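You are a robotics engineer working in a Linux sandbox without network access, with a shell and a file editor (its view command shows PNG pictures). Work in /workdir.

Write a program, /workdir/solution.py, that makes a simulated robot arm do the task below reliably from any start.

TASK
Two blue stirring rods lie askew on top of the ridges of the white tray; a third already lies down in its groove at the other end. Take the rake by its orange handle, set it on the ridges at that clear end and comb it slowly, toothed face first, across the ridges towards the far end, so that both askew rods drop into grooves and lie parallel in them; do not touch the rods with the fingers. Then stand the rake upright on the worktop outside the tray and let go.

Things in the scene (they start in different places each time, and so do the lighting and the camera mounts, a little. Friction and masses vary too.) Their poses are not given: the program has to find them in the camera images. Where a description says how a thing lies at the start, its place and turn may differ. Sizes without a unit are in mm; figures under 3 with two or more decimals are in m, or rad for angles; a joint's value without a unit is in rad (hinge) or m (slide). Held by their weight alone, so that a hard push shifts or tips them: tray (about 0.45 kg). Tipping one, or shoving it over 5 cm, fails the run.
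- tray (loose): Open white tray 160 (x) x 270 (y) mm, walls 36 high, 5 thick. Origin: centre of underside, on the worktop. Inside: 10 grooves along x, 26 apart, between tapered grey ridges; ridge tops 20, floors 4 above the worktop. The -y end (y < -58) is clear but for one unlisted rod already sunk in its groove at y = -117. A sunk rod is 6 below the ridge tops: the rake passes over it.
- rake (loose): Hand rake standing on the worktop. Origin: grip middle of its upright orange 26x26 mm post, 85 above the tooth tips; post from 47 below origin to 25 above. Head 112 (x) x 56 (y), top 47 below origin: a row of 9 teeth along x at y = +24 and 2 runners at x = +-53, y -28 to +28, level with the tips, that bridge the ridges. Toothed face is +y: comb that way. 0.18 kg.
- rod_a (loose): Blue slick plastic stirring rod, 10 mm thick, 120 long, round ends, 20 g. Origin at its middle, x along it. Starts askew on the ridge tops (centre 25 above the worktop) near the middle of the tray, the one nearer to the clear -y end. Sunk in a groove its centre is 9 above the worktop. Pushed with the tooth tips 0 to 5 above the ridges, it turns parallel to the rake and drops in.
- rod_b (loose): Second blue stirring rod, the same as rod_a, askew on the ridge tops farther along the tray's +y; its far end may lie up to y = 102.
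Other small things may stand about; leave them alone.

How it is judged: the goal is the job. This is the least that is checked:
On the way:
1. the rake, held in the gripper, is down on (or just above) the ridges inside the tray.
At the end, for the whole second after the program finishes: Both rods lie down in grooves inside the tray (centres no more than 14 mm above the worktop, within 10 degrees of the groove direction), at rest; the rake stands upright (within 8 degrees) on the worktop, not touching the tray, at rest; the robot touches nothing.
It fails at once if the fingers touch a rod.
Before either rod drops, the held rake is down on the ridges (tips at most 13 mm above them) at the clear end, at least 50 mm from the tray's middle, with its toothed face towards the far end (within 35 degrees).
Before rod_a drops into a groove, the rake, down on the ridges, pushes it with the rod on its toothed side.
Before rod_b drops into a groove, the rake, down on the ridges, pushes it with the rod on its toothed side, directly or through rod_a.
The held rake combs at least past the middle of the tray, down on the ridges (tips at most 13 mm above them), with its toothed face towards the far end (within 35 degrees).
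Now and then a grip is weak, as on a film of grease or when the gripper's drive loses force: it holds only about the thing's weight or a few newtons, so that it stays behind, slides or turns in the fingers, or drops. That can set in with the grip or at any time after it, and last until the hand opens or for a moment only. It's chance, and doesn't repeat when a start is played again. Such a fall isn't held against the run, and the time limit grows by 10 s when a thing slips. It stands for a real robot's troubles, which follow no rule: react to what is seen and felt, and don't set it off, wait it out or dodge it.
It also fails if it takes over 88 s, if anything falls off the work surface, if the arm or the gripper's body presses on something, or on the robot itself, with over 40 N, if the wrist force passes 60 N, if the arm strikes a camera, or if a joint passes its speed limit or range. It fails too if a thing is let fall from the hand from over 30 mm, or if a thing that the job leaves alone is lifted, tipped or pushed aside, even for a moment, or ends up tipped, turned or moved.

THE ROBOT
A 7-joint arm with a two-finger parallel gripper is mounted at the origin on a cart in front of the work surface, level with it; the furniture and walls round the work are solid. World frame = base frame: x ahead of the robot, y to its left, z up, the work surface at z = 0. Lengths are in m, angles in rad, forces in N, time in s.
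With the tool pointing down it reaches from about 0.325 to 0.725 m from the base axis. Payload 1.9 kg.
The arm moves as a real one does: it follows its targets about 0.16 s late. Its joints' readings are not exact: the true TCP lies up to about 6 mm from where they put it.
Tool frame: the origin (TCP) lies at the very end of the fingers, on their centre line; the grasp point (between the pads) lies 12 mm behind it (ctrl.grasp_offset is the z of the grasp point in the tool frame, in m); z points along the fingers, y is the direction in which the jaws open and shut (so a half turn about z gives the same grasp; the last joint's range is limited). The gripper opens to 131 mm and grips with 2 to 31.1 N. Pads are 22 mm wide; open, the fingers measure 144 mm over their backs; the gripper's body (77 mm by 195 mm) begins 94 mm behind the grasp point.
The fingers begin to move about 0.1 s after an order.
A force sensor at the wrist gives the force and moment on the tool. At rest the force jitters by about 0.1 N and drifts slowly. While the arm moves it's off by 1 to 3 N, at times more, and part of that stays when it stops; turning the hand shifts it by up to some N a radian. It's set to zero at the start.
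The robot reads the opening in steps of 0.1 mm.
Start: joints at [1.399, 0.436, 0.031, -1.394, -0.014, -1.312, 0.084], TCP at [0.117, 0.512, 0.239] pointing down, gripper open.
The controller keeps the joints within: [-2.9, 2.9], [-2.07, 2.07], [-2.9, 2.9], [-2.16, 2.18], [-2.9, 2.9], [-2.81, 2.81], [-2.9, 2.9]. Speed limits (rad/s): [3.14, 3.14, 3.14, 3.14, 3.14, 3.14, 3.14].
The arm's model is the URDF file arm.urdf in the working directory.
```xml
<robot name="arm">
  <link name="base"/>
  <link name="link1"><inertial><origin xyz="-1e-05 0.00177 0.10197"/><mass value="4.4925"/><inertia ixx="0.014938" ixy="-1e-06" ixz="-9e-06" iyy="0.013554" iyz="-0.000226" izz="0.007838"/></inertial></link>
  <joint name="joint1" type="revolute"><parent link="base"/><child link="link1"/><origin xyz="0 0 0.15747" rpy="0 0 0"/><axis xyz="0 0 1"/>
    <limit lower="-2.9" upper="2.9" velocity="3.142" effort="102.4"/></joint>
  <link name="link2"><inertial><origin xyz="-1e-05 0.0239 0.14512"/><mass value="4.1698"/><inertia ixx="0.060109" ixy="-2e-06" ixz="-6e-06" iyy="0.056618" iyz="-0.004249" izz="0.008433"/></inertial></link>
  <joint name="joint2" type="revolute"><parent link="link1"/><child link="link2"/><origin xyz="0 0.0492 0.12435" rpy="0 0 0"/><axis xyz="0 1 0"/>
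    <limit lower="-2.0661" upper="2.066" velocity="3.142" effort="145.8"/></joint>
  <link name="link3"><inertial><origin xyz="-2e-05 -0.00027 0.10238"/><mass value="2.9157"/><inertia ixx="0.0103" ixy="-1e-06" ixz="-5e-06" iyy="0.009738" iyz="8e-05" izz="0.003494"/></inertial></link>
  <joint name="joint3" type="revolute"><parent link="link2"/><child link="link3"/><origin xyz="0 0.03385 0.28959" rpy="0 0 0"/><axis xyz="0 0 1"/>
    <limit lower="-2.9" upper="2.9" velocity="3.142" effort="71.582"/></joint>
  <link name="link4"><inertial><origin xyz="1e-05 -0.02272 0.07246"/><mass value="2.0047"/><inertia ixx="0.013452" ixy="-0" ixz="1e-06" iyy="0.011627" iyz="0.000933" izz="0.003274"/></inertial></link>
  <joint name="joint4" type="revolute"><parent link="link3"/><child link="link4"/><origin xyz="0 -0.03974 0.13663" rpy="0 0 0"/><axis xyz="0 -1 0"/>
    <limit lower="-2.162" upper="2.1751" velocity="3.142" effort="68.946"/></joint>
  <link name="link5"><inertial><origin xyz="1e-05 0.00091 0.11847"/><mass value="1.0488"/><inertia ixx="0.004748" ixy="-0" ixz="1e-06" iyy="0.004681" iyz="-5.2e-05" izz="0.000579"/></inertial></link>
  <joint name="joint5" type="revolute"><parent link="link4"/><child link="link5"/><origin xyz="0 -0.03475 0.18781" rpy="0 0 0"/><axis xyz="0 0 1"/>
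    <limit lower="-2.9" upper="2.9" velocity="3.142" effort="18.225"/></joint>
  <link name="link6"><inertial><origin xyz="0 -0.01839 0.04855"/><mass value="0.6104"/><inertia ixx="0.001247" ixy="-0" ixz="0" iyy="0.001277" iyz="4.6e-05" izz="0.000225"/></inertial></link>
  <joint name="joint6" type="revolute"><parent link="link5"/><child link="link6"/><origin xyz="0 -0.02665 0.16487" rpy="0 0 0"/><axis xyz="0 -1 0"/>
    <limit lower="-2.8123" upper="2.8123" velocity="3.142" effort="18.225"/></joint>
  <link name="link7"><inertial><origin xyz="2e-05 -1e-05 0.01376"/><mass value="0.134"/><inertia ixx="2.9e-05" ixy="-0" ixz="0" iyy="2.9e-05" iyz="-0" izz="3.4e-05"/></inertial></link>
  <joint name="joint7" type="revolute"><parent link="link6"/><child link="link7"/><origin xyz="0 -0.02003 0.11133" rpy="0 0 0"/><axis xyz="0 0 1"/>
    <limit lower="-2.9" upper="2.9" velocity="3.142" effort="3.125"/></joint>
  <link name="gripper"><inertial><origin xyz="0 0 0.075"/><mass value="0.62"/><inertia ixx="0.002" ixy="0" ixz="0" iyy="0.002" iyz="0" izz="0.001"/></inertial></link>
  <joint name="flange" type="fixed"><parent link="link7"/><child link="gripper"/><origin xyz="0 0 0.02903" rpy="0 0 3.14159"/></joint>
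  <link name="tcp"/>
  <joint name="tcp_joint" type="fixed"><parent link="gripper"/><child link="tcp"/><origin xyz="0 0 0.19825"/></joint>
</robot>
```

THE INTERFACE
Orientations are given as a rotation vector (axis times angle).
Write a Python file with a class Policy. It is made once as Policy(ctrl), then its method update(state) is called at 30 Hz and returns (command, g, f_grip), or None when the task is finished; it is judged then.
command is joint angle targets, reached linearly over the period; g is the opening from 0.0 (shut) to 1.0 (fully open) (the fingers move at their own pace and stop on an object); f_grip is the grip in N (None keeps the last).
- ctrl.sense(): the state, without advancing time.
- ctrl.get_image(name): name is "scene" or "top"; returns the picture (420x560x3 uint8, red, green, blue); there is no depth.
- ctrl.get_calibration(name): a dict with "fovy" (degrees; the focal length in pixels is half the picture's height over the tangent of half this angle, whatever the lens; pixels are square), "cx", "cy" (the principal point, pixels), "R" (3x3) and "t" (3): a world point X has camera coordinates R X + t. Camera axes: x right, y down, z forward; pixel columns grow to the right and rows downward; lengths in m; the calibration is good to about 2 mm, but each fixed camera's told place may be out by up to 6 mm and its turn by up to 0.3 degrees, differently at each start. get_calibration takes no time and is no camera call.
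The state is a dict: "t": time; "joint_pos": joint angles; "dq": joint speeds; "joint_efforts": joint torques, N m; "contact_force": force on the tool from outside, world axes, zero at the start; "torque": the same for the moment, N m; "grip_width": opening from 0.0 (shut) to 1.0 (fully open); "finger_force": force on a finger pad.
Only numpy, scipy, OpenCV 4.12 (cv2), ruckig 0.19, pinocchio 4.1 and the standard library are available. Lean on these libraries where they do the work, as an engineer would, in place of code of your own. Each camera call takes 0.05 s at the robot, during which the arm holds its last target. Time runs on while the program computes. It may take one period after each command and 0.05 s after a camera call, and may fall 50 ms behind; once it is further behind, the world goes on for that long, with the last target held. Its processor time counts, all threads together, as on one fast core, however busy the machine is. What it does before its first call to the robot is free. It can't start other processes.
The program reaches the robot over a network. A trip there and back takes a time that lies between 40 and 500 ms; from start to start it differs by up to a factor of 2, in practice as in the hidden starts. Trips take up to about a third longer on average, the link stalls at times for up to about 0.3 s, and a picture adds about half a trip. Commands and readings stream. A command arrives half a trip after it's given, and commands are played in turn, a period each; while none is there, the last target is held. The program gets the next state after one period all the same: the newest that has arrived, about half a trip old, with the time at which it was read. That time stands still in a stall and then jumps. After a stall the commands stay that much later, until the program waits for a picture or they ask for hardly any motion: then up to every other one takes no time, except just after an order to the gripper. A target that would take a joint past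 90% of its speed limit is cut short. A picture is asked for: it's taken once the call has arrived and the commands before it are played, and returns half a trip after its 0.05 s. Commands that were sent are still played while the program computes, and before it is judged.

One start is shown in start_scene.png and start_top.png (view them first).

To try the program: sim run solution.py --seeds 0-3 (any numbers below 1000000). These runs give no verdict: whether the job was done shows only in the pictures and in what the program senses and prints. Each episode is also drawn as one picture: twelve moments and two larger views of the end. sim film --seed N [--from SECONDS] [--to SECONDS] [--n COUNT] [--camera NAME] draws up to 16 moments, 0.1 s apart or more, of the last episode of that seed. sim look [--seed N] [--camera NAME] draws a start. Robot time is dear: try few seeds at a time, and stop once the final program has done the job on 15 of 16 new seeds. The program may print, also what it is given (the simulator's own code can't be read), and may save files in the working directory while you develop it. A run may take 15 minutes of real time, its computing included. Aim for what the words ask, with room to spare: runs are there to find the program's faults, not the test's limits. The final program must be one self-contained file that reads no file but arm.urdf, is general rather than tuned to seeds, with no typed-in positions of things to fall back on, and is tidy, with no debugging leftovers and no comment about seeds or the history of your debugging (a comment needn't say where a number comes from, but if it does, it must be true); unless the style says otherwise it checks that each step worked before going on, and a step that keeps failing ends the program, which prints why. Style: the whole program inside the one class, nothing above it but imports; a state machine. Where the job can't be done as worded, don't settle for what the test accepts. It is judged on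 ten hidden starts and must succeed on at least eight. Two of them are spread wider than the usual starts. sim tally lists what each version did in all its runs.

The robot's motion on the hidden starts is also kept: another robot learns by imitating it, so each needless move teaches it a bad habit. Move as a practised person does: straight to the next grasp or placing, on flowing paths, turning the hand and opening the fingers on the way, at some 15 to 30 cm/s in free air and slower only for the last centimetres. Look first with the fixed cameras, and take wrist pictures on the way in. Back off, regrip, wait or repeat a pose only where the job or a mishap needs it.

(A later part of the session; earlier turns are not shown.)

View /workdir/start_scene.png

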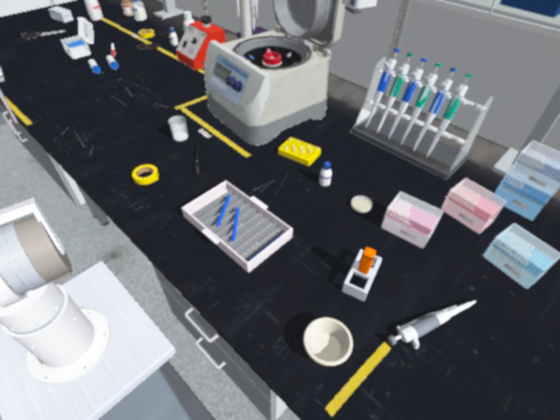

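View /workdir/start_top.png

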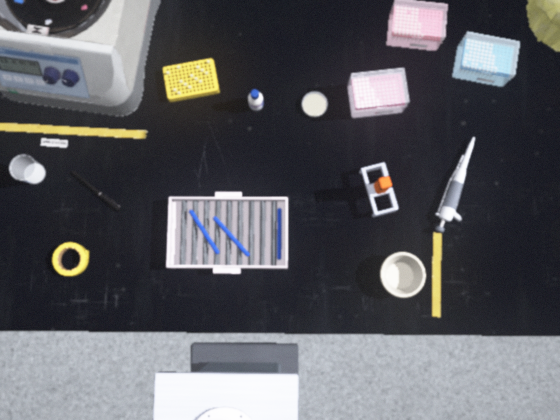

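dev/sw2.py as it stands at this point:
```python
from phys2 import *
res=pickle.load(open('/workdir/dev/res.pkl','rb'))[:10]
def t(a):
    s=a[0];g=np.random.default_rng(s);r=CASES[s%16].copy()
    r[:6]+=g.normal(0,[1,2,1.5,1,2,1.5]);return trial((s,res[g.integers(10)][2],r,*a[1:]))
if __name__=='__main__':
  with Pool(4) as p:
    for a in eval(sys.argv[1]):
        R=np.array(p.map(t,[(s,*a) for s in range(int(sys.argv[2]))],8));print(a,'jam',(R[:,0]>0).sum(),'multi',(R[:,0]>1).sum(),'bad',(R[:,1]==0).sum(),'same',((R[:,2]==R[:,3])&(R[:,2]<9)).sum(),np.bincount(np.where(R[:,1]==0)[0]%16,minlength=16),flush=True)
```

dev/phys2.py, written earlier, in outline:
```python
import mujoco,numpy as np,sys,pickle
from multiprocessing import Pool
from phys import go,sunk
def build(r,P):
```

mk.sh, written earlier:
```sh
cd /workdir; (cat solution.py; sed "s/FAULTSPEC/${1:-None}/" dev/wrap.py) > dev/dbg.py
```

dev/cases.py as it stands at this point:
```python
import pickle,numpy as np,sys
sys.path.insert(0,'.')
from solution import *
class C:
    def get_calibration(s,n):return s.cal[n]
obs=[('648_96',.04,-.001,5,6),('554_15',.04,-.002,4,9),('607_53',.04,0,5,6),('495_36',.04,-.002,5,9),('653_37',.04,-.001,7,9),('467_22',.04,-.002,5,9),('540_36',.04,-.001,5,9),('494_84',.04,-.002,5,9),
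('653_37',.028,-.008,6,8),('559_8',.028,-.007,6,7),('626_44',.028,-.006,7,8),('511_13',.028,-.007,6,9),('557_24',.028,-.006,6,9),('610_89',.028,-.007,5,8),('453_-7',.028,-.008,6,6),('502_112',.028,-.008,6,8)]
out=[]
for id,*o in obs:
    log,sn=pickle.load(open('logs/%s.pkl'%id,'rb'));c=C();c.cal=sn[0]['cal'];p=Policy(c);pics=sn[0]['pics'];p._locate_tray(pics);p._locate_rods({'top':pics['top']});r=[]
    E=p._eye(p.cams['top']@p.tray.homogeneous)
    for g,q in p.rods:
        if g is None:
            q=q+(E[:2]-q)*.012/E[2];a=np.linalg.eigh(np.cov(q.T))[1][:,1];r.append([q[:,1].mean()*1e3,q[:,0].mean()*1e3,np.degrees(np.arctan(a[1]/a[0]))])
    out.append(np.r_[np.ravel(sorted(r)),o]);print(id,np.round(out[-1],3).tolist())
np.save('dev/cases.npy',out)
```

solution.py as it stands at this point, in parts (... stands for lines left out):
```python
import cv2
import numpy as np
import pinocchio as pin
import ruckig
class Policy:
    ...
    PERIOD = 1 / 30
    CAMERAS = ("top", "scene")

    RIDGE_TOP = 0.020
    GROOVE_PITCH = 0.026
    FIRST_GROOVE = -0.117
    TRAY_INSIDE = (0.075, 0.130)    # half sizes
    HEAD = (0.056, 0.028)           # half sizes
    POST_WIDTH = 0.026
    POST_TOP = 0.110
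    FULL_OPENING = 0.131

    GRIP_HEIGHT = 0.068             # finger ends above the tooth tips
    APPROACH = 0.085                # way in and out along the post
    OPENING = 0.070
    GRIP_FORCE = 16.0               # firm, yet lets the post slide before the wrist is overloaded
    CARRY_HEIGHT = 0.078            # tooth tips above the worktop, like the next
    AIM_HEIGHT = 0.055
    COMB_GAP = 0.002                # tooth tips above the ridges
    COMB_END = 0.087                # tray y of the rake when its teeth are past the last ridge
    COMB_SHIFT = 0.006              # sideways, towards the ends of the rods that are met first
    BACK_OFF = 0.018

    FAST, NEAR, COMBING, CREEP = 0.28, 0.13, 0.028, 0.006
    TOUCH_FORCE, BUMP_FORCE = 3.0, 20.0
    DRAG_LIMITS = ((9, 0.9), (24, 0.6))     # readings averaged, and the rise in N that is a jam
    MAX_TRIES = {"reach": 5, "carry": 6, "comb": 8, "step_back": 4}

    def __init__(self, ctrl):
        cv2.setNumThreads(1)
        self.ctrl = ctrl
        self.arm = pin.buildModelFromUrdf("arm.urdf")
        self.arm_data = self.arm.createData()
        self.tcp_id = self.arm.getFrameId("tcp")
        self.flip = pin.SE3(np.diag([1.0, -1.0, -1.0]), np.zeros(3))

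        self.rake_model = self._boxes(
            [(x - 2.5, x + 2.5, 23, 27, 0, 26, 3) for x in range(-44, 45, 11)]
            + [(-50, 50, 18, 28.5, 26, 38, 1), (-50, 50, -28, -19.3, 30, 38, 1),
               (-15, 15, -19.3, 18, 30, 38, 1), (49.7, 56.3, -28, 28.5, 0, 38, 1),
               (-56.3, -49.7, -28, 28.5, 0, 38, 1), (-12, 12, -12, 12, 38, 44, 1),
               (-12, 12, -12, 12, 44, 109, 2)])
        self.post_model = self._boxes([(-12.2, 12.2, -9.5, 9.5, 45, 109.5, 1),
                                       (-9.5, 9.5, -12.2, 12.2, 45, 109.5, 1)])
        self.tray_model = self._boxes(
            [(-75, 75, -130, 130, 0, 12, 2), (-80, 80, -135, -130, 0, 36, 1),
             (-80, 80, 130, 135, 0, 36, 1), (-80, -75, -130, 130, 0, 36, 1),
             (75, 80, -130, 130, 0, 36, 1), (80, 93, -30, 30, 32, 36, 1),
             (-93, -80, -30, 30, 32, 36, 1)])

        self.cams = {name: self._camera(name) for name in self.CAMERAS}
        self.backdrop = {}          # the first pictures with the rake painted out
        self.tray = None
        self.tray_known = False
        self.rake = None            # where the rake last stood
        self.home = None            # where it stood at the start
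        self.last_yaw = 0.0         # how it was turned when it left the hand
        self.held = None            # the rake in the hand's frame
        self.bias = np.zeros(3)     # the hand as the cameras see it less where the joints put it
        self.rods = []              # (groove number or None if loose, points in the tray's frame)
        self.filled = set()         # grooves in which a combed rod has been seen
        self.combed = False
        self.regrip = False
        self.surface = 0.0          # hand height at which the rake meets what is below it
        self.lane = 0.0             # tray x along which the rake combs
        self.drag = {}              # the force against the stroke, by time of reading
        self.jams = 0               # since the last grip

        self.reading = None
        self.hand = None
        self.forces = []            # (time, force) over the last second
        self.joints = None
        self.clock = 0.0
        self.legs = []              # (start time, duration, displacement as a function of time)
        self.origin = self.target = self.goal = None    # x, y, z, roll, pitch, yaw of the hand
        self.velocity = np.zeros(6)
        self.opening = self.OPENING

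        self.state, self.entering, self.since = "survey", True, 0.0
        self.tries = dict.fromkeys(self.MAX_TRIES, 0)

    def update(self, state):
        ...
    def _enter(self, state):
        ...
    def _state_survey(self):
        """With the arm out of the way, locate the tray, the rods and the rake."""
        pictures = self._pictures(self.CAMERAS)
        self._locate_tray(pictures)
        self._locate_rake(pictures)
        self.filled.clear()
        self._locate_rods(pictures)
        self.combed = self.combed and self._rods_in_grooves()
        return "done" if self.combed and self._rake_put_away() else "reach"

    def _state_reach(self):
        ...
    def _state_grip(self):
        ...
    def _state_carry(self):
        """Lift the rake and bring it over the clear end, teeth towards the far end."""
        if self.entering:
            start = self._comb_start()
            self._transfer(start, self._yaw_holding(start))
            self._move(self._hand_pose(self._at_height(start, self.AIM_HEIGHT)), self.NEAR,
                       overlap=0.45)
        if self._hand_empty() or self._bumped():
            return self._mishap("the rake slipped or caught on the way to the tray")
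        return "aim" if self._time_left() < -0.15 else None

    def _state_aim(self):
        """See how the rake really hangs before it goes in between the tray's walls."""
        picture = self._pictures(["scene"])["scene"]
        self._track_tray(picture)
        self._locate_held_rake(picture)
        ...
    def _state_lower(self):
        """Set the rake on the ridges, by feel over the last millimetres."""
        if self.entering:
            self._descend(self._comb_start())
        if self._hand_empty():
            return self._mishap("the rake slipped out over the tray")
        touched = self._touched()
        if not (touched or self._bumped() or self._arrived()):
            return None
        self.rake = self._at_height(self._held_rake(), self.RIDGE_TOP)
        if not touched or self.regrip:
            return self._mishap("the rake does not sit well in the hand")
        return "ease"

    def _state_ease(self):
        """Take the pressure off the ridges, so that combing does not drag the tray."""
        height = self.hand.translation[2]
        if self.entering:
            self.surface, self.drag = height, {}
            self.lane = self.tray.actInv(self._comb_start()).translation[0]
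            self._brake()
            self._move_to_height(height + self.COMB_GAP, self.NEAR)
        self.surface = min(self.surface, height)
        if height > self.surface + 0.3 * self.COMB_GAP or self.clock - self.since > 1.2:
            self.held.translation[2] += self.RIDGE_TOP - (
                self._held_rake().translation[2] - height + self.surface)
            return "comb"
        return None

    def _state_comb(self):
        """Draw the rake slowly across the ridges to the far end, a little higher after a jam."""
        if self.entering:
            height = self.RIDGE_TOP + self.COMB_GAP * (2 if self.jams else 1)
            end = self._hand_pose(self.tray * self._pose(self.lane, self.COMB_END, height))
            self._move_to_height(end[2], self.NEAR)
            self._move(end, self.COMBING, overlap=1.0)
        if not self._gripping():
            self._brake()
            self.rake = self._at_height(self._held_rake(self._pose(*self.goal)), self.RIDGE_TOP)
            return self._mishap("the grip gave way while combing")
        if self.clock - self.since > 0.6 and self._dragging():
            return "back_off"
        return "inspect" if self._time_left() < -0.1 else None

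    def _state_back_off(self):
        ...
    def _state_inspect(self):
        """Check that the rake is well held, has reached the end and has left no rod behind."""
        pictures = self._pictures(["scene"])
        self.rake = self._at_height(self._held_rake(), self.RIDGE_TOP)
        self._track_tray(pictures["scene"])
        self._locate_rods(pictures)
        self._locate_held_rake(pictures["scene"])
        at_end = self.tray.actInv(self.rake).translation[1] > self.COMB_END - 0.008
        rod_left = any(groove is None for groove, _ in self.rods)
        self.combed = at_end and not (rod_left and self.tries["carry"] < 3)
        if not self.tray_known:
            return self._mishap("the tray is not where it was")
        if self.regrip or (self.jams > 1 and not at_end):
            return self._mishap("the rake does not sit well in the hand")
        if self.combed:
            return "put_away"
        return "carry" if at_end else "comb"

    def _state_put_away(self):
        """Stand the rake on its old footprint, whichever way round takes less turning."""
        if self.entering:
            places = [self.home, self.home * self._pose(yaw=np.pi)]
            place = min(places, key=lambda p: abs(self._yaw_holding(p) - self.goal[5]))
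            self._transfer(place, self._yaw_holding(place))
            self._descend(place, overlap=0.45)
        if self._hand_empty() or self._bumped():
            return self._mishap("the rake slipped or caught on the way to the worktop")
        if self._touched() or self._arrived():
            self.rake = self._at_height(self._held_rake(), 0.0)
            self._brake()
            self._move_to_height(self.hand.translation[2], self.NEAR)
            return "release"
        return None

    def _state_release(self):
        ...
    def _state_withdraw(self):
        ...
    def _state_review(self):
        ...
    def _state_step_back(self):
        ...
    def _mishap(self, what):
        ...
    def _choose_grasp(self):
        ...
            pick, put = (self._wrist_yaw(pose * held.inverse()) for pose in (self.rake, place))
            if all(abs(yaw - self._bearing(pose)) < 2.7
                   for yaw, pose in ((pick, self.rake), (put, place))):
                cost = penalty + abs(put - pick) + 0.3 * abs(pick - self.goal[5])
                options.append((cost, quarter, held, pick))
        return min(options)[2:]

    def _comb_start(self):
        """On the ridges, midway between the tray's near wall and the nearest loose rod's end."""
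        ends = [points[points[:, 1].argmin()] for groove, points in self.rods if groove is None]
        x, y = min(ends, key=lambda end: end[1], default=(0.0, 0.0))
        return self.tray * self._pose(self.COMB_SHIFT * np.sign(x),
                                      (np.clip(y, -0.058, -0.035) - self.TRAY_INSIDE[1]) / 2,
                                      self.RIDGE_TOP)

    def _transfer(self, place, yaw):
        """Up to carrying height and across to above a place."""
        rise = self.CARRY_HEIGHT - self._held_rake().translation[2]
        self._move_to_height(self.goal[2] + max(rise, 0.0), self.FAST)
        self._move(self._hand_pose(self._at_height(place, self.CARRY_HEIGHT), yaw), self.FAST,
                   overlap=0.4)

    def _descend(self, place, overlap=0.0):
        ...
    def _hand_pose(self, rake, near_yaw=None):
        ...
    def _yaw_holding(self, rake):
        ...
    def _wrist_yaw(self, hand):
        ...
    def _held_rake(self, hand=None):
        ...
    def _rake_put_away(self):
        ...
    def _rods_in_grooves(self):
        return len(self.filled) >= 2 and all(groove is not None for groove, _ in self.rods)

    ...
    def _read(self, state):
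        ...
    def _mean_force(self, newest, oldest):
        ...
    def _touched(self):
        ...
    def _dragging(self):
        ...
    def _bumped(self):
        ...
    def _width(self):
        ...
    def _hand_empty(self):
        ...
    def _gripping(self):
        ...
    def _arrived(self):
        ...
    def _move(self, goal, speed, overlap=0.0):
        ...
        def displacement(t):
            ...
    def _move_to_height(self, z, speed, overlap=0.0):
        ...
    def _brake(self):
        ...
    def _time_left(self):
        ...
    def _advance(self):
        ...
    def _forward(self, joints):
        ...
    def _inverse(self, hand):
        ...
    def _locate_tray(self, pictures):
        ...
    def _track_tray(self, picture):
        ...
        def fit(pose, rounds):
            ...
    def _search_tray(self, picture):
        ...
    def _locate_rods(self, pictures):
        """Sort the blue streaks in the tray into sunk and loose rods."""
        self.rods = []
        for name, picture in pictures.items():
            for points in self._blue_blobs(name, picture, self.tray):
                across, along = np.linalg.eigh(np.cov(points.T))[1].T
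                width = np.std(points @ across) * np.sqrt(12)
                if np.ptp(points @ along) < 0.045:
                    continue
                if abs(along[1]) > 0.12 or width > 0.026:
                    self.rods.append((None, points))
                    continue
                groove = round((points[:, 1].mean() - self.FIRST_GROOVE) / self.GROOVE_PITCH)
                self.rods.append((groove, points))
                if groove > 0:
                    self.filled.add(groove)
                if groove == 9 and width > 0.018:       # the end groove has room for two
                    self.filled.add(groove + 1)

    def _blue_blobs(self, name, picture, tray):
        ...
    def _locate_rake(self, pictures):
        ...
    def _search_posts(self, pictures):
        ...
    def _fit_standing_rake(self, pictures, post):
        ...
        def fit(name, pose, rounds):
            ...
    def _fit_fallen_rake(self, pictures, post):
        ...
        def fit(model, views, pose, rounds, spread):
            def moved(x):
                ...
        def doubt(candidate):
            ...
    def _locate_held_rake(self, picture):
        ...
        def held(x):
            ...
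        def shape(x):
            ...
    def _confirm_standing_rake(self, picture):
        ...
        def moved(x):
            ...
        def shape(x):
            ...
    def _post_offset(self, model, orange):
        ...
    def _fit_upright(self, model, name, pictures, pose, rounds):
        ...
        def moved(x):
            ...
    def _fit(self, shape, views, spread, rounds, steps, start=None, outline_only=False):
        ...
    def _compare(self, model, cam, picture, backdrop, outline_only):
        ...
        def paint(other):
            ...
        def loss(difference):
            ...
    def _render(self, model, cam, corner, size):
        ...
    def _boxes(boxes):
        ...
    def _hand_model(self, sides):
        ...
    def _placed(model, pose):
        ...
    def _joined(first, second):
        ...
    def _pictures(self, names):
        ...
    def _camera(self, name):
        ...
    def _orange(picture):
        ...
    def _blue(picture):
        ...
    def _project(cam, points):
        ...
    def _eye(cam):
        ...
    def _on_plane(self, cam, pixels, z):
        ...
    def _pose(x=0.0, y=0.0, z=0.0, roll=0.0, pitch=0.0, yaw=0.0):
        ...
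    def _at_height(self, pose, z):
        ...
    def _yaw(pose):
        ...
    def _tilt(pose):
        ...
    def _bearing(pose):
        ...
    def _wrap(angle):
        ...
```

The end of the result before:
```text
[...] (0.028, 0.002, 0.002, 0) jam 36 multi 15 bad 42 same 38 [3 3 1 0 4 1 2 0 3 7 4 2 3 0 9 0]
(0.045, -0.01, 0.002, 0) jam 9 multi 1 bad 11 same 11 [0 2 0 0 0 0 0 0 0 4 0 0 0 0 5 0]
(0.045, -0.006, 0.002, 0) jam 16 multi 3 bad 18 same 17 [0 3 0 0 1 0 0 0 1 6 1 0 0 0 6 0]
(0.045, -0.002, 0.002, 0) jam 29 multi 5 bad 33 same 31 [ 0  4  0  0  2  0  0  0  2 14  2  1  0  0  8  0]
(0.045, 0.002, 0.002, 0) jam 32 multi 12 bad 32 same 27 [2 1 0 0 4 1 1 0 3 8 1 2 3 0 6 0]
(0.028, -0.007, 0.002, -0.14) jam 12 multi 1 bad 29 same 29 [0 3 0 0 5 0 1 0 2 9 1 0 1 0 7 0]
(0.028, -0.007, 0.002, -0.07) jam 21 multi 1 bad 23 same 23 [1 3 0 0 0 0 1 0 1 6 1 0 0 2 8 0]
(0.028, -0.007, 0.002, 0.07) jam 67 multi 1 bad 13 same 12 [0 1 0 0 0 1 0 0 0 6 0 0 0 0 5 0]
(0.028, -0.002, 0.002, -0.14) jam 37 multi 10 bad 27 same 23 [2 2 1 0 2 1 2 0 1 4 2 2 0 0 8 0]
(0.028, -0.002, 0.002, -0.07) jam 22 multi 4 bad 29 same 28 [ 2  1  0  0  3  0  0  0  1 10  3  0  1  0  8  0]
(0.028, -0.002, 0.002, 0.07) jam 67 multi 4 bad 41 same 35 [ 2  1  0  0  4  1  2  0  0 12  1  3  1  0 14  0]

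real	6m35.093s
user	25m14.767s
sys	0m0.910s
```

```bash
cd /workdir; time python3 dev/sw2.py "[(.028,x,.002,w) for x in(-.01,-.012,-.014) for w in(0,.025)]+[(.028,-.012,.002,-.04),(.022,-.012,.002,0),(.028,-.012,.001,0),(.028,-.012,.0035,0)]" 800
```

```text
(0.028, -0.01, 0.002, 0) jam 11 multi 0 bad 9 same 9 [0 1 0 0 0 0 0 0 0 4 0 0 0 0 4 0]
(0.028, -0.01, 0.002, 0.025) jam 30 multi 2 bad 6 same 6 [0 1 0 0 0 0 0 0 0 2 0 0 0 0 3 0]
(0.028, -0.012, 0.002, 0) jam 11 multi 0 bad 4 same 4 [0 1 0 0 0 0 0 0 0 2 0 0 0 0 1 0]
(0.028, -0.012, 0.002, 0.025) jam 24 multi 0 bad 4 same 4 [0 1 0 0 0 0 0 0 0 1 0 0 0 0 2 0]
(0.028, -0.014, 0.002, 0) jam 8 multi 0 bad 3 same 3 [0 1 0 0 0 0 0 0 0 2 0 0 0 0 0 0]
(0.028, -0.014, 0.002, 0.025) jam 28 multi 3 bad 6 same 3 [0 1 1 0 0 0 0 0 1 2 0 0 0 0 1 0]
(0.028, -0.012, 0.002, -0.04) jam 17 multi 0 bad 8 same 8 [0 1 0 0 0 0 0 0 0 2 0 0 0 0 5 0]
(0.022, -0.012, 0.002, 0) jam 5 multi 0 bad 4 same 4 [0 1 0 0 0 0 0 0 0 2 0 0 0 0 1 0]
(0.028, -0.012, 0.001, 0) jam 13 multi 0 bad 4 same 4 [0 1 0 0 0 0 0 0 0 2 0 0 0 0 1 0]
(0.028, -0.012, 0.0035, 0) jam 7 multi 0 bad 4 same 4 [0 1 0 0 0 0 0 0 0 2 0 0 0 0 1 0]

real	5m31.663s
user	21m29.382s
sys	0m0.814s
```

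```bash
cd /workdir; python3 - <<'E'
s=open('solution.py').read()
def rep(a,b):
    global s
    assert s.count(a)==1,(s.count(a),a)
    s=s.replace(a,b)
rep("COMB_SHIFT = 0.006              # sideways, towards the ends of the rods that are met first","COMB_SHIFT = 0.011              # sideways, so that the head covers the rods' nearer ends")
rep('''            self.lane = self.tray.actInv(self._comb_start()).translation[0]
''','')
rep('''            end = self._hand_pose(self.tray * self._pose(self.lane, self.COMB_END, height))
            self._move_to_height(end[2], self.NEAR)
            self._move(end, self.COMBING, overlap=1.0)
''','''            lane = self.COMB_SHIFT * np.sign(self._nearest_rod_end()[0]) or self.lane
            start = self.tray.actInv(self._held_rake(self._pose(*self.goal))).translation[1]
            for y in (start, self.COMB_END):
                self._move(self._hand_pose(self.tray * self._pose(self.lane, y, height)),
                           self.COMBING, overlap=1.0)
'''.replace("            lane = self.COMB_SHIFT * np.sign(self._nearest_rod_end()[0]) or self.lane\n",""))
i=s.index("    def _comb_start");j=s.index("    def _transfer")
s=s[:i]+'''    def _plan_stroke(self):
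        """Choose the lane, and a start midway between the near wall and the first loose rod."""
        ends = [points[points[:, 1].argmin()] for groove, points in self.rods if groove is None]
        x, y = min(ends, key=lambda end: end[1], default=(0.0, 0.0))
        self.lane = self.COMB_SHIFT * np.sign(x)
        self.start = (np.clip(y, -0.058, -0.035) - self.TRAY_INSIDE[1]) / 2

    def _comb_start(self):
        """Where the rake is set on the ridges: short of the lane, to be clear of the side wall."""
        return self.tray * self._pose(self.lane / 2, self.start, self.RIDGE_TOP)

'''+s[j:]
rep('''along which the rake combs
''','''along which the rake combs
        self.start = 0.0            # tray y at which it is set down
        self.passes = 0             # strokes that reached the far end
''')
rep('''        self.combed = self.combed and self._rods_in_grooves()
''','''        self._plan_stroke()
        self.combed = self.combed and self._rods_in_grooves()
        if self.passes >= self.MAX_PASSES and not self.combed and self._rake_put_away():
            raise RuntimeError(f"the rods are not all in grooves after {self.passes} strokes")
''')
rep('''        self.combed = at_end and not (rod_left and self.tries["carry"] < 3)
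''','''        self.passes += int(at_end)
        self.combed = at_end and (not rod_left or self.passes >= self.MAX_PASSES)
''')
rep('''    MAX_TRIES = {''','''    MAX_PASSES = 3
    MAX_TRIES = {''')
rep('''        if self._hand_empty() or self._bumped():
            return self._mishap("the rake slipped or caught on the way to the worktop")
        if self._touched() or self._arrived():
            self.rake = self._at_height(self._held_rake(), 0.0)
            self._brake()
            self._move_to_height(self.hand.translation[2], self.NEAR)
            return "release"
        return None
''','''        if self._hand_empty():
            return self._mishap("the rake slipped out on the way to the worktop")
        touched = self._touched()
        if not (touched or self._bumped() or self._arrived()):
            return None
        self.rake = self._at_height(self._held_rake(), 0.0)
        if not touched:
            return self._mishap("the rake did not meet the worktop where expected")
        self._brake()
        self._move_to_height(self.hand.translation[2], self.NEAR)
        return "release"
''')
rep("width > 0.026:","width > 0.030:")
rep('''                    self.filled.add(groove)
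                if groove == 9 and width > 0.018:       # the end groove has room for two
                    self.filled.add(groove + 1)
''','''                    count = 2 if width > self.PAIR_WIDTH[name] else 1
                    self.sunk[groove] = max(count, self.sunk.get(groove, 0))
''')
rep("self.filled = set()         # grooves in which a combed rod has been seen","self.sunk = {}              # how many combed rods have been seen in each groove")
rep("self.filled.clear()","self.sunk.clear()")
rep("len(self.filled) >= 2","sum(self.sunk.values()) >= 2")
rep('''    POST_WIDTH = 0.026
''','''    PAIR_WIDTH = {"top": 0.018, "scene": 0.022}     # a wider streak is two rods side by side
    POST_WIDTH = 0.026
''')
open('solution.py','w').write(s)
E
sh dev/mk.sh; sim run dev/dbg.py --seeds 9,22,24,25
```

```text
seed 9: ran (25.16 s, 0.7 s of it while the program computed)
  peaks (forces smoothed over 0.04 s; joint_speed as a share of its limit): {'wrist_N': 11.02, 'joint_speed': 0.57}
  printed:
     tray [559.7, 8.4, 0.0, 0.0, -0.0, 9.4] 0.12
     id 559_8
     rake [542.6, -227.5, 0.0, 0.0, -0.0, 118.2] 0.28
     rods [(0, -116), (None, 0), (None, 51), (None, 56), (None, 5), (0, -116)]
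     held [ 5.2  6.8 -3.8 -0.   0.2] 0.09 bias [5.1 6.8] in tray [-2.8, -78.9, 55.7, -0.0, -0.1, -0.0] mode 0
     touch -0.0
     rods [(6, 41), (0, -116)]
     held [ 2.8  6.9 -0.5 -1.4  1.4] 0.1 bias [3.4 8.2] in tray [-13.0, 88.5, 22.0, -0.0, -0.0, -0.0] mode 0
     touch 0.3
     stand True [ 1.4 -2.5 -0.9  0.1] 0.12
     rods [(0, -116), (6, 40), (6, 41), (0, -116)]
    Done: the rods lie in grooves and the rake stands on the worktop.
     reach@0.6 grip@5.3 carry@5.9 aim@8.3 lower@8.7 ease@10.2 comb@11.1 inspect@17.5 put_away@17.9 release@21.4 withdraw@22.1 review@23.1 done@23.8
     comb Fy -0.3 0.3 Fz -2.3 -1.8
seed 22: ran (24.51 s, 0.64 s of it while the program computed)
  peaks (forces smoothed over 0.04 s; joint_speed as a share of its limit): {'wrist_N': 11.46, 'joint_speed': 0.32}
  printed:
     tray [453.2, -7.1, 0.0, 0.0, -0.0, 5.1] 0.11
     id 453_-7
     rake [610.1, -245.7, 0.0, 0.0, 0.0, -0.1] 0.15
     rods [(0, -115), (None, 0), (None, 51), (None, 58), (None, 6), (0, -113)]
     held [-0.1  3.8  2.3  2.3  0.5] 0.09 bias [-1.7  2.3] in tray [-3.9, -82.2, 56.3, -0.0, -0.1, -0.1] mode 0
     touch -0.1
     rods [(7, 61), (6, 38), (0, -113)]
     held [-3.5  1.2 -0.   1.1  0.5] 0.08 bias [-4.2  0.3] in tray [-13.8, 85.2, 22.0, 0.0, 0.0, -0.0] mode 0
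     touch 0.3
     stand True [ 4.4  2.7  0.5 -3. ] 0.1
     rods [(7, 61), (6, 40), (7, 62), (6, 38), (0, -114)]
    Done: the rods lie in grooves and the rake stands on the worktop.
     reach@0.5 grip@5.3 carry@6.0 aim@8.0 lower@8.3 ease@9.8 comb@10.5 inspect@16.9 put_away@17.2 release@20.9 withdraw@21.6 review@22.5 done@23.1
     comb Fy -0.7 0.0 Fz -2.1 -1.6
seed 24: ran (25.77 s, 0.72 s of it while the program computed)
  peaks (forces smoothed over 0.04 s; joint_speed as a share of its limit): {'wrist_N': 11.47, 'joint_speed': 0.6}
  printed:
     tray [479.0, 8.9, 0.0, 0.0, -0.0, 0.3] 0.16
     id 479_8
     rake [494.4, -310.8, 0.0, 0.0, -0.0, 117.7] 0.24
     rods [(0, -115), (None, 54), (None, -3), (None, 63), (None, 3), (0, -111)]
     held [-3.4  9.5 -7.   3.  -0.3] 0.12 bias [-5.1  7.4] in tray [-17.1, -75.9, 56.2, -0.0, -0.1, -0.1] mode 0
     touch 0.1
     rods [(5, 13), (0, -111)]
     held [-6.9  6.3 -1.5  0.7  0.5] 0.12 bias [-7.4  5.7] in tray [-14.8, 85.3, 22.0, -0.0, 0.0, 0.0] mode 0
     touch 0.3
     stand True [7.3 7.4 2.4 0.5] 0.24
     rods [(0, -115), (5, 16), (9, 125), (9, 123), (5, 13), (0, -111)]
    Done: the rods lie in grooves and the rake stands on the worktop.
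     reach@0.6 grip@5.7 carry@6.2 aim@8.7 lower@9.1 ease@10.6 comb@11.3 inspect@17.7 put_away@18.0 release@21.9 withdraw@22.8 review@23.7 done@24.4
     comb Fy -0.1 0.5 Fz -1.8 -1.0
seed 25: ran (25.37 s, 0.79 s of it while the program computed)
  peaks (forces smoothed over 0.04 s; joint_speed as a share of its limit): {'wrist_N': 14.21, 'joint_speed': 0.57}
  printed:
     tray [421.2, 77.2, 0.0, 0.0, 0.0, -4.5] 0.13
     id 421_77
     rake [601.1, -177.3, 0.0, 0.0, -0.0, 97.0] 0.28
     rods [(None, 49), (None, -8), (0, -115), (None, 58), (None, 1)]
     held [-2.1 -0.  -0.8 -0.3 -0.1] 0.17 bias [-1.9  0.2] in tray [-6.9, -89.7, 57.0, 0.0, -0.2, -0.1] mode 0
     touch -0.1
     rods [(8, 87), (5, 11)]
     held [-6.2 -2.8 -0.4  0.3  0.3] 0.13 bias [-6.4 -3.1] in tray [-15.7, 83.3, 22.0, -0.0, 0.0, 0.0] mode 0
     touch 0.5
     stand True [2.6 5.9 0.2 1.8] 0.15
     rods [(8, 87), (5, 12), (8, 88), (5, 11)]
    Done: the rods lie in grooves and the rake stands on the worktop.
     reach@0.7 grip@5.2 carry@5.8 aim@8.1 lower@8.5 ease@10.3 comb@10.9 inspect@17.5 put_away@17.9 release@21.5 withdraw@22.3 review@23.2 done@23.9
     comb Fy -0.3 0.3 Fz -1.6 -0.9
seed 9 drawn, picture: /workdir/pics/film_34_9.png
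seed 22 drawn, picture: /workdir/pics/film_34_22.png
seed 24 drawn, picture: /workdir/pics/film_34_24.png
seed 25 drawn, picture: /workdir/pics/film_34_25.png
4 run
```

```bash
cd /workdir; cat > dev/mech.py <<'E'
from phys2 import *
res=pickle.load(open('/workdir/dev/res.pkl','rb'))[:20]
def t(s):
    g=np.random.default_rng(s);k=s%20;P=res[k][2];m,d=build(CASES[9][:6]+g.normal(0,.7,6),P);x=-.012+g.normal(0,.002)
    d.ctrl[:]=d.qpos[1:5]=[x,-.085,.022,0];L=[]
    for y in np.arange(-.08,.088,.004):
        go(m,d,[x,y,.022,0],.028,False);o=[round(y*1e3+28)]
        for b in(3,4):
            ax=d.xmat[b].reshape(3,3)[:,0]*.055;c=d.xpos[b]-[0,d.qpos[0],0];o+=[np.round(1e3*(c+s*ax)).astype(int).tolist() for s in(-1,1)]
        L.append(o)
    A,B=[round((d.xpos[b][1]-d.qpos[0]+.117)/.026) for b in(3,4)]
    return k,A,B,L
with Pool(4) as p:R=p.map(t,range(200))
for k in range(20):print(k,res[k][2],[r[1]*10+r[2] for r in R if r[0]==k])
for r in [r for r in R if r[1]==r[2]][:2]+[r for r in R if r[1]!=r[2]][:1]:
    print(r[:3])
    for l in r[3][3:25]:print(l)
E
python3 dev/mech.py
```

```text
0 {'mu': 0.19, 'rk': 1.0, 'tr': 1.0, 'roll': 0.00011, 'tor': 0.00078, 'dim': 6, 'top': 0.0011, 'plate': 0, 'imp': 10, 'ref': 0.0094} [68, 67, 67, 68, 67, 68, 67, 67, 67, 67]
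1 {'mu': 0.17, 'rk': 2.0, 'tr': 1.0, 'roll': 9.7e-05, 'tor': 0.00063, 'dim': 6, 'top': 0.0017, 'plate': 27, 'imp': 10, 'ref': 0.0067} [67, 68, 67, 67, 68, 68, 68, 67, 67, 67]
2 {'mu': 0.13, 'rk': 1.0, 'tr': 1.6, 'roll': 0.0001, 'tor': 0.00052, 'dim': 6, 'top': 0.00083, 'plate': 27, 'imp': 1, 'ref': 0.0097} [68, 68, 67, 68, 68, 68, 68, 68, 68, 68]
3 {'mu': 0.35, 'rk': 2.0, 'tr': 1.6, 'roll': 0.00016, 'tor': 0.0038, 'dim': 6, 'top': 0.00098, 'plate': 28, 'imp': 10, 'ref': 0.0045} [67, 66, 67, 68, 68, 66, 67, 67, 68, 67]
4 {'mu': 0.24, 'rk': 2.0, 'tr': 1.6, 'roll': 0.00025, 'tor': 0.0024, 'dim': 6, 'top': 0.0022, 'plate': 27, 'imp': 10, 'ref': 0.0064} [67, 67, 68, 68, 67, 68, 68, 68, 68, 68]
5 {'mu': 0.23, 'rk': 1.0, 'tr': 1.0, 'roll': 0.00023, 'tor': 0.0002, 'dim': 6, 'top': 0.0021, 'plate': 27, 'imp': 1, 'ref': 0.01} [67, 67, 67, 67, 67, 67, 67, 67, 67, 67]
6 {'mu': 0.18, 'rk': 2.0, 'tr': 1.0, 'roll': 0.00015, 'tor': 0.0017, 'dim': 6, 'top': 0.00088, 'plate': 27, 'imp': 10, 'ref': 0.011} [67, 67, 67, 67, 67, 67, 67, 67, 67, 67]
7 {'mu': 0.1, 'rk': 1.0, 'tr': 1.6, 'roll': 0.00015, 'tor': 0.0017, 'dim': 6, 'top': 0.0016, 'plate': 28, 'imp': 1, 'ref': 0.0097} [67, 67, 67, 68, 67, 67, 68, 68, 68, 67]
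8 {'mu': 0.2, 'rk': 1.0, 'tr': 1.0, 'roll': 8.6e-05, 'tor': 0.002, 'dim': 6, 'top': 0.0011, 'plate': 0, 'imp': 10, 'ref': 0.0057} [77, 77, 77, 77, 77, 68, 77, 67, 77, 68]
9 {'mu': 0.33, 'rk': 1.0, 'tr': 1.0, 'roll': 0.00018, 'tor': 0.002, 'dim': 6, 'top': 0.0023, 'plate': 0, 'imp': 1, 'ref': 0.01} [68, 68, 68, 68, 68, 68, 68, 68, 68, 68]
10 {'mu': 0.28, 'rk': 2.0, 'tr': 1.0, 'roll': 3e-05, 'tor': 0.002, 'dim': 6, 'top': 0.0011, 'plate': 27, 'imp': 1, 'ref': 0.013} [68, 68, 68, 68, 68, 78, 78, 78, 78, 67]
11 {'mu': 0.1, 'rk': 1.0, 'tr': 1.0, 'roll': 9.3e-05, 'tor': 0.004, 'dim': 6, 'top': 0.00086, 'plate': 27, 'imp': 10, 'ref': 0.0044} [68, 68, 68, 68, 68, 68, 68, 68, 68, 68]
12 {'mu': 0.12, 'rk': 2.0, 'tr': 1.0, 'roll': 6.9e-05, 'tor': 0.0014, 'dim': 6, 'top': 0.0018, 'plate': 0, 'imp': 10, 'ref': 0.011} [78, 77, 78, 78, 78, 78, 78, 78, 78, 68]
13 {'mu': 0.13, 'rk': 1.0, 'tr': 1.6, 'roll': 0.00022, 'tor': 0.00094, 'dim': 6, 'top': 0.0016, 'plate': 28, 'imp': 10, 'ref': 0.013} [67, 67, 67, 67, 67, 68, 67, 67, 67, 67]
14 {'mu': 0.11, 'rk': 1.0, 'tr': 1.0, 'roll': 0.00011, 'tor': 0.00071, 'dim': 6, 'top': 0.0023, 'plate': 28, 'imp': 1, 'ref': 0.0087} [68, 68, 68, 68, 78, 68, 68, 68, 78, 78]
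15 {'mu': 0.26, 'rk': 2.0, 'tr': 1.0, 'roll': 3.3e-05, 'tor': 0.0017, 'dim': 4, 'top': 0.0018, 'plate': 0, 'imp': 1, 'ref': 0.0078} [68, 68, 68, 78, 68, 68, 78, 68, 78, 78]
16 {'mu': 0.13, 'rk': 2.0, 'tr': 1.0, 'roll': 7.8e-05, 'tor': 0.0031, 'dim': 6, 'top': 0.0011, 'plate': 27, 'imp': 1, 'ref': 0.0071} [77, 77, 77, 77, 77, 67, 68, 77, 77, 67]
17 {'mu': 0.19, 'rk': 1.0, 'tr': 1.6, 'roll': 0.00013, 'tor': 0.0044, 'dim': 6, 'top': 0.0015, 'plate': 27, 'imp': 1, 'ref': 0.012} [67, 68, 68, 68, 68, 77, 68, 68, 78, 68]
18 {'mu': 0.37, 'rk': 2.0, 'tr': 1.0, 'roll': 6.3e-05, 'tor': 0.0008, 'dim': 3, 'top': 0.0014, 'plate': 27, 'imp': 10, 'ref': 0.011} [67, 67, 67, 67, 68, 67, 67, 68, 67, 68]
19 {'mu': 0.27, 'rk': 1.0, 'tr': 1.0, 'roll': 0.00025, 'tor': 0.00096, 'dim': 6, 'top': 0.0014, 'plate': 28, 'imp': 1, 'ref': 0.0049} [67, 67, 67, 67, 67, 67, 67, 67, 67, 67]
(8, 7, 7)
[-40, [-40, -38, 25], [44, 33, 25], [-59, 22, 25], [37, 77, 25]]
[-36, [-42, -35, 25], [43, 35, 25], [-59, 22, 25], [37, 77, 25]]
[-32, [-42, -31, 25], [45, 37, 25], [-59, 22, 25], [37, 77, 25]]
[-28, [-43, -26, 25], [47, 38, 25], [-59, 22, 25], [37, 77, 25]]
[-24, [-45, -22, 25], [46, 40, 25], [-59, 22, 25], [37, 77, 25]]
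[-20, [-48, -18, 25], [43, 44, 25], [-59, 22, 25], [37, 77, 25]]
[-16, [-50, -14, 25], [41, 47, 25], [-59, 22, 25], [37, 77, 25]]
[-12, [-52, -11, 25], [39, 50, 25], [-59, 22, 25], [37, 77, 25]]
[-8, [-54, -6, 25], [39, 52, 25], [-59, 22, 25], [37, 77, 25]]
[-4, [-57, -2, 25], [37, 56, 25], [-59, 22, 25], [37, 77, 25]]
[0, [-59, 2, 25], [35, 59, 25], [-59, 22, 25], [37, 77, 25]]
[4, [-61, 7, 25], [34, 62, 25], [-59, 22, 25], [37, 77, 25]]
[8, [-62, 11, 25], [35, 64, 25], [-60, 24, 25], [36, 78, 25]]
[12, [-64, 16, 25], [34, 65, 25], [-62, 28, 25], [34, 81, 25]]
[16, [-66, 20, 25], [33, 69, 25], [-64, 32, 25], [33, 85, 25]]
[20, [-68, 24, 25], [31, 72, 25], [-66, 36, 25], [31, 88, 25]]
[24, [-69, 28, 25], [30, 74, 25], [-68, 39, 25], [29, 92, 25]]
[28, [-70, 32, 25], [31, 75, 25], [-70, 43, 25], [27, 95, 25]]
[32, [-70, 36, 26], [34, 72, 24], [-70, 46, 25], [28, 96, 25]]
[36, [-70, 40, 30], [35, 71, 19], [-70, 49, 25], [29, 97, 25]]
[40, [-69, 48, 35], [36, 68, 9], [-70, 52, 25], [30, 98, 25]]
[44, [-69, 48, 35], [36, 68, 9], [-70, 53, 25], [30, 99, 25]]
(16, 7, 7)
[-40, [-38, -37, 25], [45, 35, 25], [-56, 24, 25], [40, 78, 25]]
[-36, [-40, -33, 25], [44, 38, 25], [-56, 24, 25], [40, 78, 25]]
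[-32, [-43, -29, 25], [42, 41, 25], [-56, 24, 25], [40, 78, 25]]
[-28, [-46, -25, 25], [39, 44, 25], [-56, 24, 25], [40, 78, 25]]
[-24, [-49, -21, 25], [37, 47, 25], [-56, 24, 25], [40, 78, 25]]
[-20, [-52, -17, 25], [35, 50, 25], [-56, 24, 25], [40, 78, 25]]
[-16, [-55, -13, 25], [32, 53, 25], [-56, 24, 25], [40, 78, 25]]
[-12, [-58, -9, 25], [30, 57, 25], [-56, 24, 25], [40, 78, 25]]
[-8, [-59, -5, 25], [31, 59, 25], [-56, 24, 25], [40, 78, 25]]
[-4, [-60, 0, 25], [32, 61, 25], [-56, 24, 25], [40, 78, 25]]
[0, [-62, 4, 25], [31, 62, 25], [-56, 24, 25], [40, 78, 25]]
[4, [-64, 8, 25], [31, 63, 25], [-57, 25, 25], [39, 79, 25]]
[8, [-66, 12, 25], [31, 64, 25], [-58, 27, 25], [38, 81, 25]]
[12, [-67, 16, 25], [30, 67, 25], [-60, 31, 25], [36, 84, 25]]
[16, [-69, 19, 25], [29, 70, 25], [-62, 34, 25], [34, 87, 25]]
[20, [-70, 23, 25], [28, 72, 25], [-63, 37, 25], [33, 90, 25]]
[24, [-70, 27, 25], [30, 72, 25], [-65, 40, 25], [32, 93, 25]]
[28, [-70, 31, 24], [32, 71, 26], [-67, 43, 25], [30, 95, 25]]
[32, [-70, 35, 25], [35, 68, 25], [-68, 46, 25], [29, 98, 25]]
[36, [-70, 39, 25], [36, 67, 25], [-70, 49, 25], [27, 101, 25]]
[40, [-70, 43, 28], [37, 67, 22], [-70, 53, 25], [29, 102, 25]]
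[44, [-69, 56, 25], [39, 68, 9], [-70, 64, 20], [35, 94, 34]]
(0, 6, 8)
[-40, [-38, -38, 25], [44, 36, 25], [-57, 22, 25], [38, 78, 25]]
[-36, [-39, -34, 25], [45, 37, 25], [-57, 22, 25], [38, 78, 25]]
[-32, [-43, -30, 25], [42, 41, 25], [-57, 23, 25], [38, 78, 25]]
[-28, [-46, -26, 25], [39, 44, 25], [-57, 23, 25], [38, 78, 25]]
[-24, [-48, -23, 25], [37, 47, 25], [-57, 23, 25], [38, 78, 25]]
[-20, [-51, -18, 25], [37, 49, 25], [-57, 23, 25], [38, 78, 25]]
[-16, [-54, -14, 25], [34, 52, 25], [-57, 23, 25], [38, 78, 25]]
[-12, [-56, -10, 25], [32, 56, 25], [-57, 23, 25], [38, 78, 25]]
[-8, [-58, -4, 25], [31, 60, 25], [-57, 23, 25], [38, 78, 25]]
[-4, [-61, 0, 25], [29, 62, 25], [-58, 23, 25], [37, 78, 25]]
[0, [-64, 4, 25], [29, 64, 25], [-59, 25, 25], [37, 80, 25]]
[4, [-66, 8, 25], [28, 64, 25], [-59, 25, 25], [36, 81, 25]]
[8, [-68, 11, 25], [28, 65, 25], [-60, 27, 25], [36, 82, 25]]
[12, [-70, 14, 25], [27, 67, 25], [-62, 30, 25], [34, 84, 25]]
[16, [-70, 18, 25], [27, 69, 25], [-63, 33, 25], [33, 86, 25]]
[20, [-70, 22, 25], [29, 70, 25], [-65, 36, 25], [32, 88, 25]]
[24, [-70, 26, 25], [31, 71, 25], [-66, 39, 25], [30, 91, 25]]
[28, [-70, 30, 24], [33, 70, 26], [-68, 42, 25], [29, 94, 25]]
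[32, [-70, 35, 24], [36, 65, 26], [-70, 45, 25], [28, 96, 25]]
[36, [-70, 39, 14], [38, 52, 29], [-70, 47, 25], [28, 98, 25]]
[40, [-69, 36, 9], [41, 36, 9], [-70, 47, 25], [28, 98, 25]]
[44, [-69, 36, 9], [41, 36, 9], [-70, 47, 25], [28, 98, 25]]
```

```bash
cd /workdir; sed -i "s/('502_112',.028,-.008,6,8)\]/('502_112',.028,-.008,6,8),('559_8',.028,-.012,6,6),('453_-7',.028,-.012,6,7),('479_8',.028,-.013,5,9),('421_77',.028,-.013,5,8)]/" dev/cases.py; python3 dev/cases.py | tail -2
cat > dev/fit3.py <<'E'
from phys2 import *
g=np.random.default_rng(1);old=pickle.load(open('/workdir/dev/res.pkl','rb'))
JAM=np.zeros(len(CASES));JAM[[4,9]]=1;res=[]
with Pool(4) as p:
    for k in range(110):
        src=old[k][2] if k<20 else sorted(res,reverse=True)[g.integers(10)][2];P=dict(src)
        if k>=20:
            for n in('mu','roll','tor','top','ref','rk','tr'):P[n]=float('%.2g'%(P[n]*np.exp(g.normal(0,.25))))
            P['top']=min(P['top'],.003);P['ref']=max(P['ref'],.004)
            if g.random()<.3:P['plate']=int(g.choice([0,27,28]))
        R=np.array(p.map(trial,[(1000*k+10*i+j,P,c,c[6],c[7],.002,0) for i,c in enumerate(CASES) for j in range(6)])).reshape(len(CASES),6,4)
        da=R[...,2]-CASES[:,None,8];db=R[...,3]-CASES[:,None,9];ds=(R[...,2]==R[...,3])!=(CASES[:,8]==CASES[:,9])[:,None]
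        sc=sum(np.log((.03+e).mean(1)).sum() for e in(np.exp(-1.5*abs(da)),np.exp(-1.5*abs(db)),~ds,(R[...,0]>0)==JAM[:,None]))
        res.append((sc,k,P,(R[...,0]>0).mean().round(2),(1-R[...,1].mean()).round(2),(R[[9,14,16,17],:,2]*10+R[[9,14,16,17],:,3]).ravel().tolist()))
res.sort(reverse=True);pickle.dump(res,open('/workdir/dev/res3.pkl','wb'))
for r in res[:12]:print(*r)
E
time python3 dev/fit3.py
cat > dev/strat.py <<'E'
from phys2 import *
res=pickle.load(open('/workdir/dev/res3.pkl','rb'))[:12]
def t(a):
    s,hard,v,x0,x1,w0,w1=a;g=np.random.default_rng(s);P=res[s%12][2];P=dict(P,mu=P['mu']*g.uniform(.8,1.2))
    r=CASES[g.choice([9,14]) if hard else g.integers(len(CASES))][:6]+g.normal(0,[1,2,1.2,1,2,1.2]);m,d=build(r,P)
    e=g.normal(0,.002);z=.022+g.uniform(-.0003,.0008);d.ctrl[:]=d.qpos[1:5]=[x0+e,-.085,z,w0];mujoco.mj_step(m,d,30);jam=0
    ok=go(m,d,[x0+e,-.065,z,w0],v) and go(m,d,[x1+e,-.005,z,w1],v) and go(m,d,[x1+e,.04,z,w1],v) and go(m,d,[x1+e,.087,z,0],v)
    while not ok and jam<3:
        jam+=1;go(m,d,d.ctrl+[0,-.018,0,0],.06,False);mujoco.mj_step(m,d,300);ok=go(m,d,[x1+e,d.qpos[0]+.087,z+.002,0],v)
    go(m,d,d.ctrl+[0,0,.06,0],.15,False);mujoco.mj_step(m,d,200)
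    A,B=[round((d.xpos[b][1]-d.qpos[0]+.117)/.026) for b in(3,4)]
    return jam>0,not(all(sunk(d)) and (A!=B or A==9)),A
if __name__=='__main__':
  with Pool(4) as p:
    for a in eval(sys.argv[1]):
        R=np.array(p.map(t,[(s,*a) for s in range(int(sys.argv[2]))],8));print(a,'jam %d bad %d'%tuple(R.sum(0)[:2]),np.bincount(R[:,2])[4:],flush=True)
E
time python3 dev/strat.py "[(1,v,-.012,-.012,0,0) for v in(.015,.028,.05,.08)]+[(1,.028,a,b,0,0) for a,b in((-.006,-.006),(0,0),(-.013,0),(-.013,.01),(0,-.013),(.01,-.013))]+[(1,.028,x,x,a,b) for x,a,b in((-.009,.1,0),(-.006,.25,0),(-.009,-.1,0),(-.006,-.25,0),(-.009,.1,.1),(-.006,.2,.2),(-.009,-.1,-.1),(-.006,-.25,-.25),(-.009,0,.15),(-.009,0,-.15),(-.007,-.2,.1),(-.007,.2,-.1))]" 240
```

```text
479_8 [-4.853, 0.532, 30.132, 53.34, 3.514, 34.422, 0.028, -0.013, 5.0, 9.0]
421_77 [-9.984, -10.954, 39.762, 47.32, -7.217, 41.167, 0.028, -0.013, 5.0, 8.0]
-25.946438908641078 29 {'mu': 0.23, 'rk': 1.2, 'tr': 0.85, 'roll': 0.00012, 'tor': 0.00052, 'dim': 6, 'top': 0.00082, 'plate': 0, 'imp': 10, 'ref': 0.012} 0.04 0.03 [77, 67, 67, 67, 67, 77, 67, 67, 67, 67, 68, 68, 67, 67, 68, 67, 67, 67, 67, 67, 67, 67, 67, 67]
-26.61703037985517 104 {'mu': 0.33, 'rk': 0.95, 'tr': 0.46, 'roll': 0.00013, 'tor': 0.00066, 'dim': 6, 'top': 0.00062, 'plate': 0, 'imp': 10, 'ref': 0.014} 0.04 0.03 [67, 77, 67, 67, 67, 77, 67, 67, 68, 77, 68, 67, 67, 67, 67, 67, 67, 67, 67, 67, 67, 67, 67, 67]
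-27.181809883157076 83 {'mu': 0.26, 'rk': 0.66, 'tr': 0.98, 'roll': 0.00012, 'tor': 0.00048, 'dim': 6, 'top': 0.00062, 'plate': 0, 'imp': 10, 'ref': 0.0076} 0.02 0.02 [67, 78, 67, 67, 68, 77, 67, 67, 67, 68, 68, 67, 67, 67, 67, 67, 67, 67, 67, 68, 67, 68, 67, 67]
-28.25917676412634 62 {'mu': 0.28, 'rk': 1.3, 'tr': 0.55, 'roll': 0.00011, 'tor': 0.0011, 'dim': 6, 'top': 0.00047, 'plate': 0, 'imp': 10, 'ref': 0.008} 0.03 0.03 [77, 67, 67, 67, 67, 78, 67, 68, 68, 78, 67, 77, 67, 67, 67, 67, 67, 67, 68, 67, 67, 67, 67, 68]
-28.293132012158075 107 {'mu': 0.28, 'rk': 0.99, 'tr': 0.4, 'roll': 0.00012, 'tor': 0.00069, 'dim': 6, 'top': 0.00043, 'plate': 27, 'imp': 10, 'ref': 0.014} 0.03 0.03 [67, 67, 67, 68, 67, 77, 68, 67, 67, 67, 67, 68, 67, 67, 67, 67, 67, 67, 67, 67, 67, 67, 67, 67]
-28.408254329833607 37 {'mu': 0.25, 'rk': 0.96, 'tr': 0.77, 'roll': 9e-05, 'tor': 0.00064, 'dim': 6, 'top': 0.00071, 'plate': 0, 'imp': 10, 'ref': 0.0092} 0.03 0.05 [68, 77, 68, 77, 77, 68, 67, 77, 77, 68, 68, 68, 68, 67, 68, 77, 67, 67, 68, 68, 67, 67, 67, 67]
-28.61269687829071 105 {'mu': 0.19, 'rk': 0.84, 'tr': 0.59, 'roll': 0.0001, 'tor': 0.00041, 'dim': 6, 'top': 0.00068, 'plate': 0, 'imp': 10, 'ref': 0.0079} 0.02 0.04 [77, 78, 67, 67, 77, 68, 67, 67, 67, 67, 68, 67, 67, 67, 68, 67, 67, 77, 68, 67, 67, 67, 67, 67]
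-28.76216192938066 103 {'mu': 0.26, 'rk': 1.1, 'tr': 0.62, 'roll': 0.0001, 'tor': 0.00048, 'dim': 6, 'top': 0.00062, 'plate': 0, 'imp': 10, 'ref': 0.013} 0.03 0.05 [68, 77, 67, 77, 77, 77, 68, 68, 68, 68, 67, 67, 77, 67, 67, 67, 67, 67, 67, 67, 67, 68, 67, 67]
-29.43161949470531 50 {'mu': 0.32, 'rk': 0.85, 'tr': 0.8, 'roll': 0.00011, 'tor': 0.0011, 'dim': 6, 'top': 0.00092, 'plate': 0, 'imp': 10, 'ref': 0.0057} 0.08 0.05 [78, 77, 68, 77, 77, 67, 68, 67, 67, 67, 68, 67, 67, 67, 68, 77, 78, 77, 68, 67, 67, 68, 67, 67]
-29.550731717824583 57 {'mu': 0.22, 'rk': 1.5, 'tr': 1.1, 'roll': 9.2e-05, 'tor': 0.00041, 'dim': 6, 'top': 0.00078, 'plate': 28, 'imp': 10, 'ref': 0.011} 0.01 0.03 [68, 68, 77, 77, 67, 67, 77, 67, 68, 67, 68, 67, 68, 67, 67, 67, 67, 67, 67, 68, 67, 68, 68, 67]
-29.92249108769225 41 {'mu': 0.41, 'rk': 0.68, 'tr': 1.0, 'roll': 0.00011, 'tor': 0.0015, 'dim': 6, 'top': 0.00091, 'plate': 0, 'imp': 10, 'ref': 0.0058} 0.11 0.07 [68, 67, 67, 68, 66, 68, 67, 77, 68, 68, 66, 66, 68, 67, 68, 67, 67, 67, 68, 67, 66, 67, 66, 66]
-30.515203148891878 95 {'mu': 0.23, 'rk': 1.3, 'tr': 0.77, 'roll': 7.9e-05, 'tor': 0.00031, 'dim': 6, 'top': 0.00068, 'plate': 0, 'imp': 10, 'ref': 0.0099} 0.01 0.07 [68, 77, 68, 77, 77, 78, 68, 68, 67, 68, 68, 68, 77, 78, 78, 77, 77, 67, 67, 68, 67, 67, 68, 67]
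(1, 0.015, -0.012, -0.012, 0, 0) jam 7 bad 17 [  0   0 227  13]
(1, 0.028, -0.012, -0.012, 0, 0) jam 13 bad 25 [  0   0 212  28]
(1, 0.05, -0.012, -0.012, 0, 0) jam 23 bad 30 [  0   0 185  55]
(1, 0.08, -0.012, -0.012, 0, 0) jam 0 bad 34 [  0   0 194  46]
(1, 0.028, -0.006, -0.006, 0, 0) jam 36 bad 88 [  0   4 127 109]
(1, 0.028, 0, 0, 0, 0) jam 27 bad 102 [  0   3  39 157  41]
(1, 0.028, -0.013, 0, 0, 0) jam 37 bad 123 [  0   0  20 193  27]
(1, 0.028, -0.013, 0.01, 0, 0) jam 20 bad 15 [  0   0   3  18 219]
(1, 0.028, 0, -0.013, 0, 0) jam 12 bad 13 [  0  19 209  12]
(1, 0.028, 0.01, -0.013, 0, 0) jam 13 bad 21 [  0   2 205  32   1]
(1, 0.028, -0.009, -0.009, 0.1, 0) jam 20 bad 27 [  0   0 209  31]
(1, 0.028, -0.006, -0.006, 0.25, 0) jam 33 bad 63 [  0   0 157  83]
(1, 0.028, -0.009, -0.009, -0.1, 0) jam 11 bad 27 [  0   8 194  38]
(1, 0.028, -0.006, -0.006, -0.25, 0) jam 21 bad 33 [  0  47 123  67   3]
(1, 0.028, -0.009, -0.009, 0.1, 0.1) jam 161 bad 10 [  0   0 229  11]
(1, 0.028, -0.006, -0.006, 0.2, 0.2) jam 234 bad 19 [  0   0 221  19]
(1, 0.028, -0.009, -0.009, -0.1, -0.1) jam 13 bad 54 [  0   9 155  76]
(1, 0.028, -0.006, -0.006, -0.25, -0.25) jam 12 bad 23 [ 0 48 99 41 52]
(1, 0.028, -0.009, -0.009, 0, 0.15) jam 234 bad 17 [  0   0 224  16]
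(1, 0.028, -0.009, -0.009, 0, -0.15) jam 20 bad 90 [  0   3 117 119   1]
(1, 0.028, -0.007, -0.007, -0.2, 0.1) jam 117 bad 35 [  0  27 180  32   1]
(1, 0.028, -0.007, -0.007, 0.2, -0.1) jam 45 bad 91 [  0   0 118 121   1]

real	9m11.157s
user	31m44.384s
sys	0m1.276s

real	4m29.134s
user	16m53.823s
sys	0m0.512s
```

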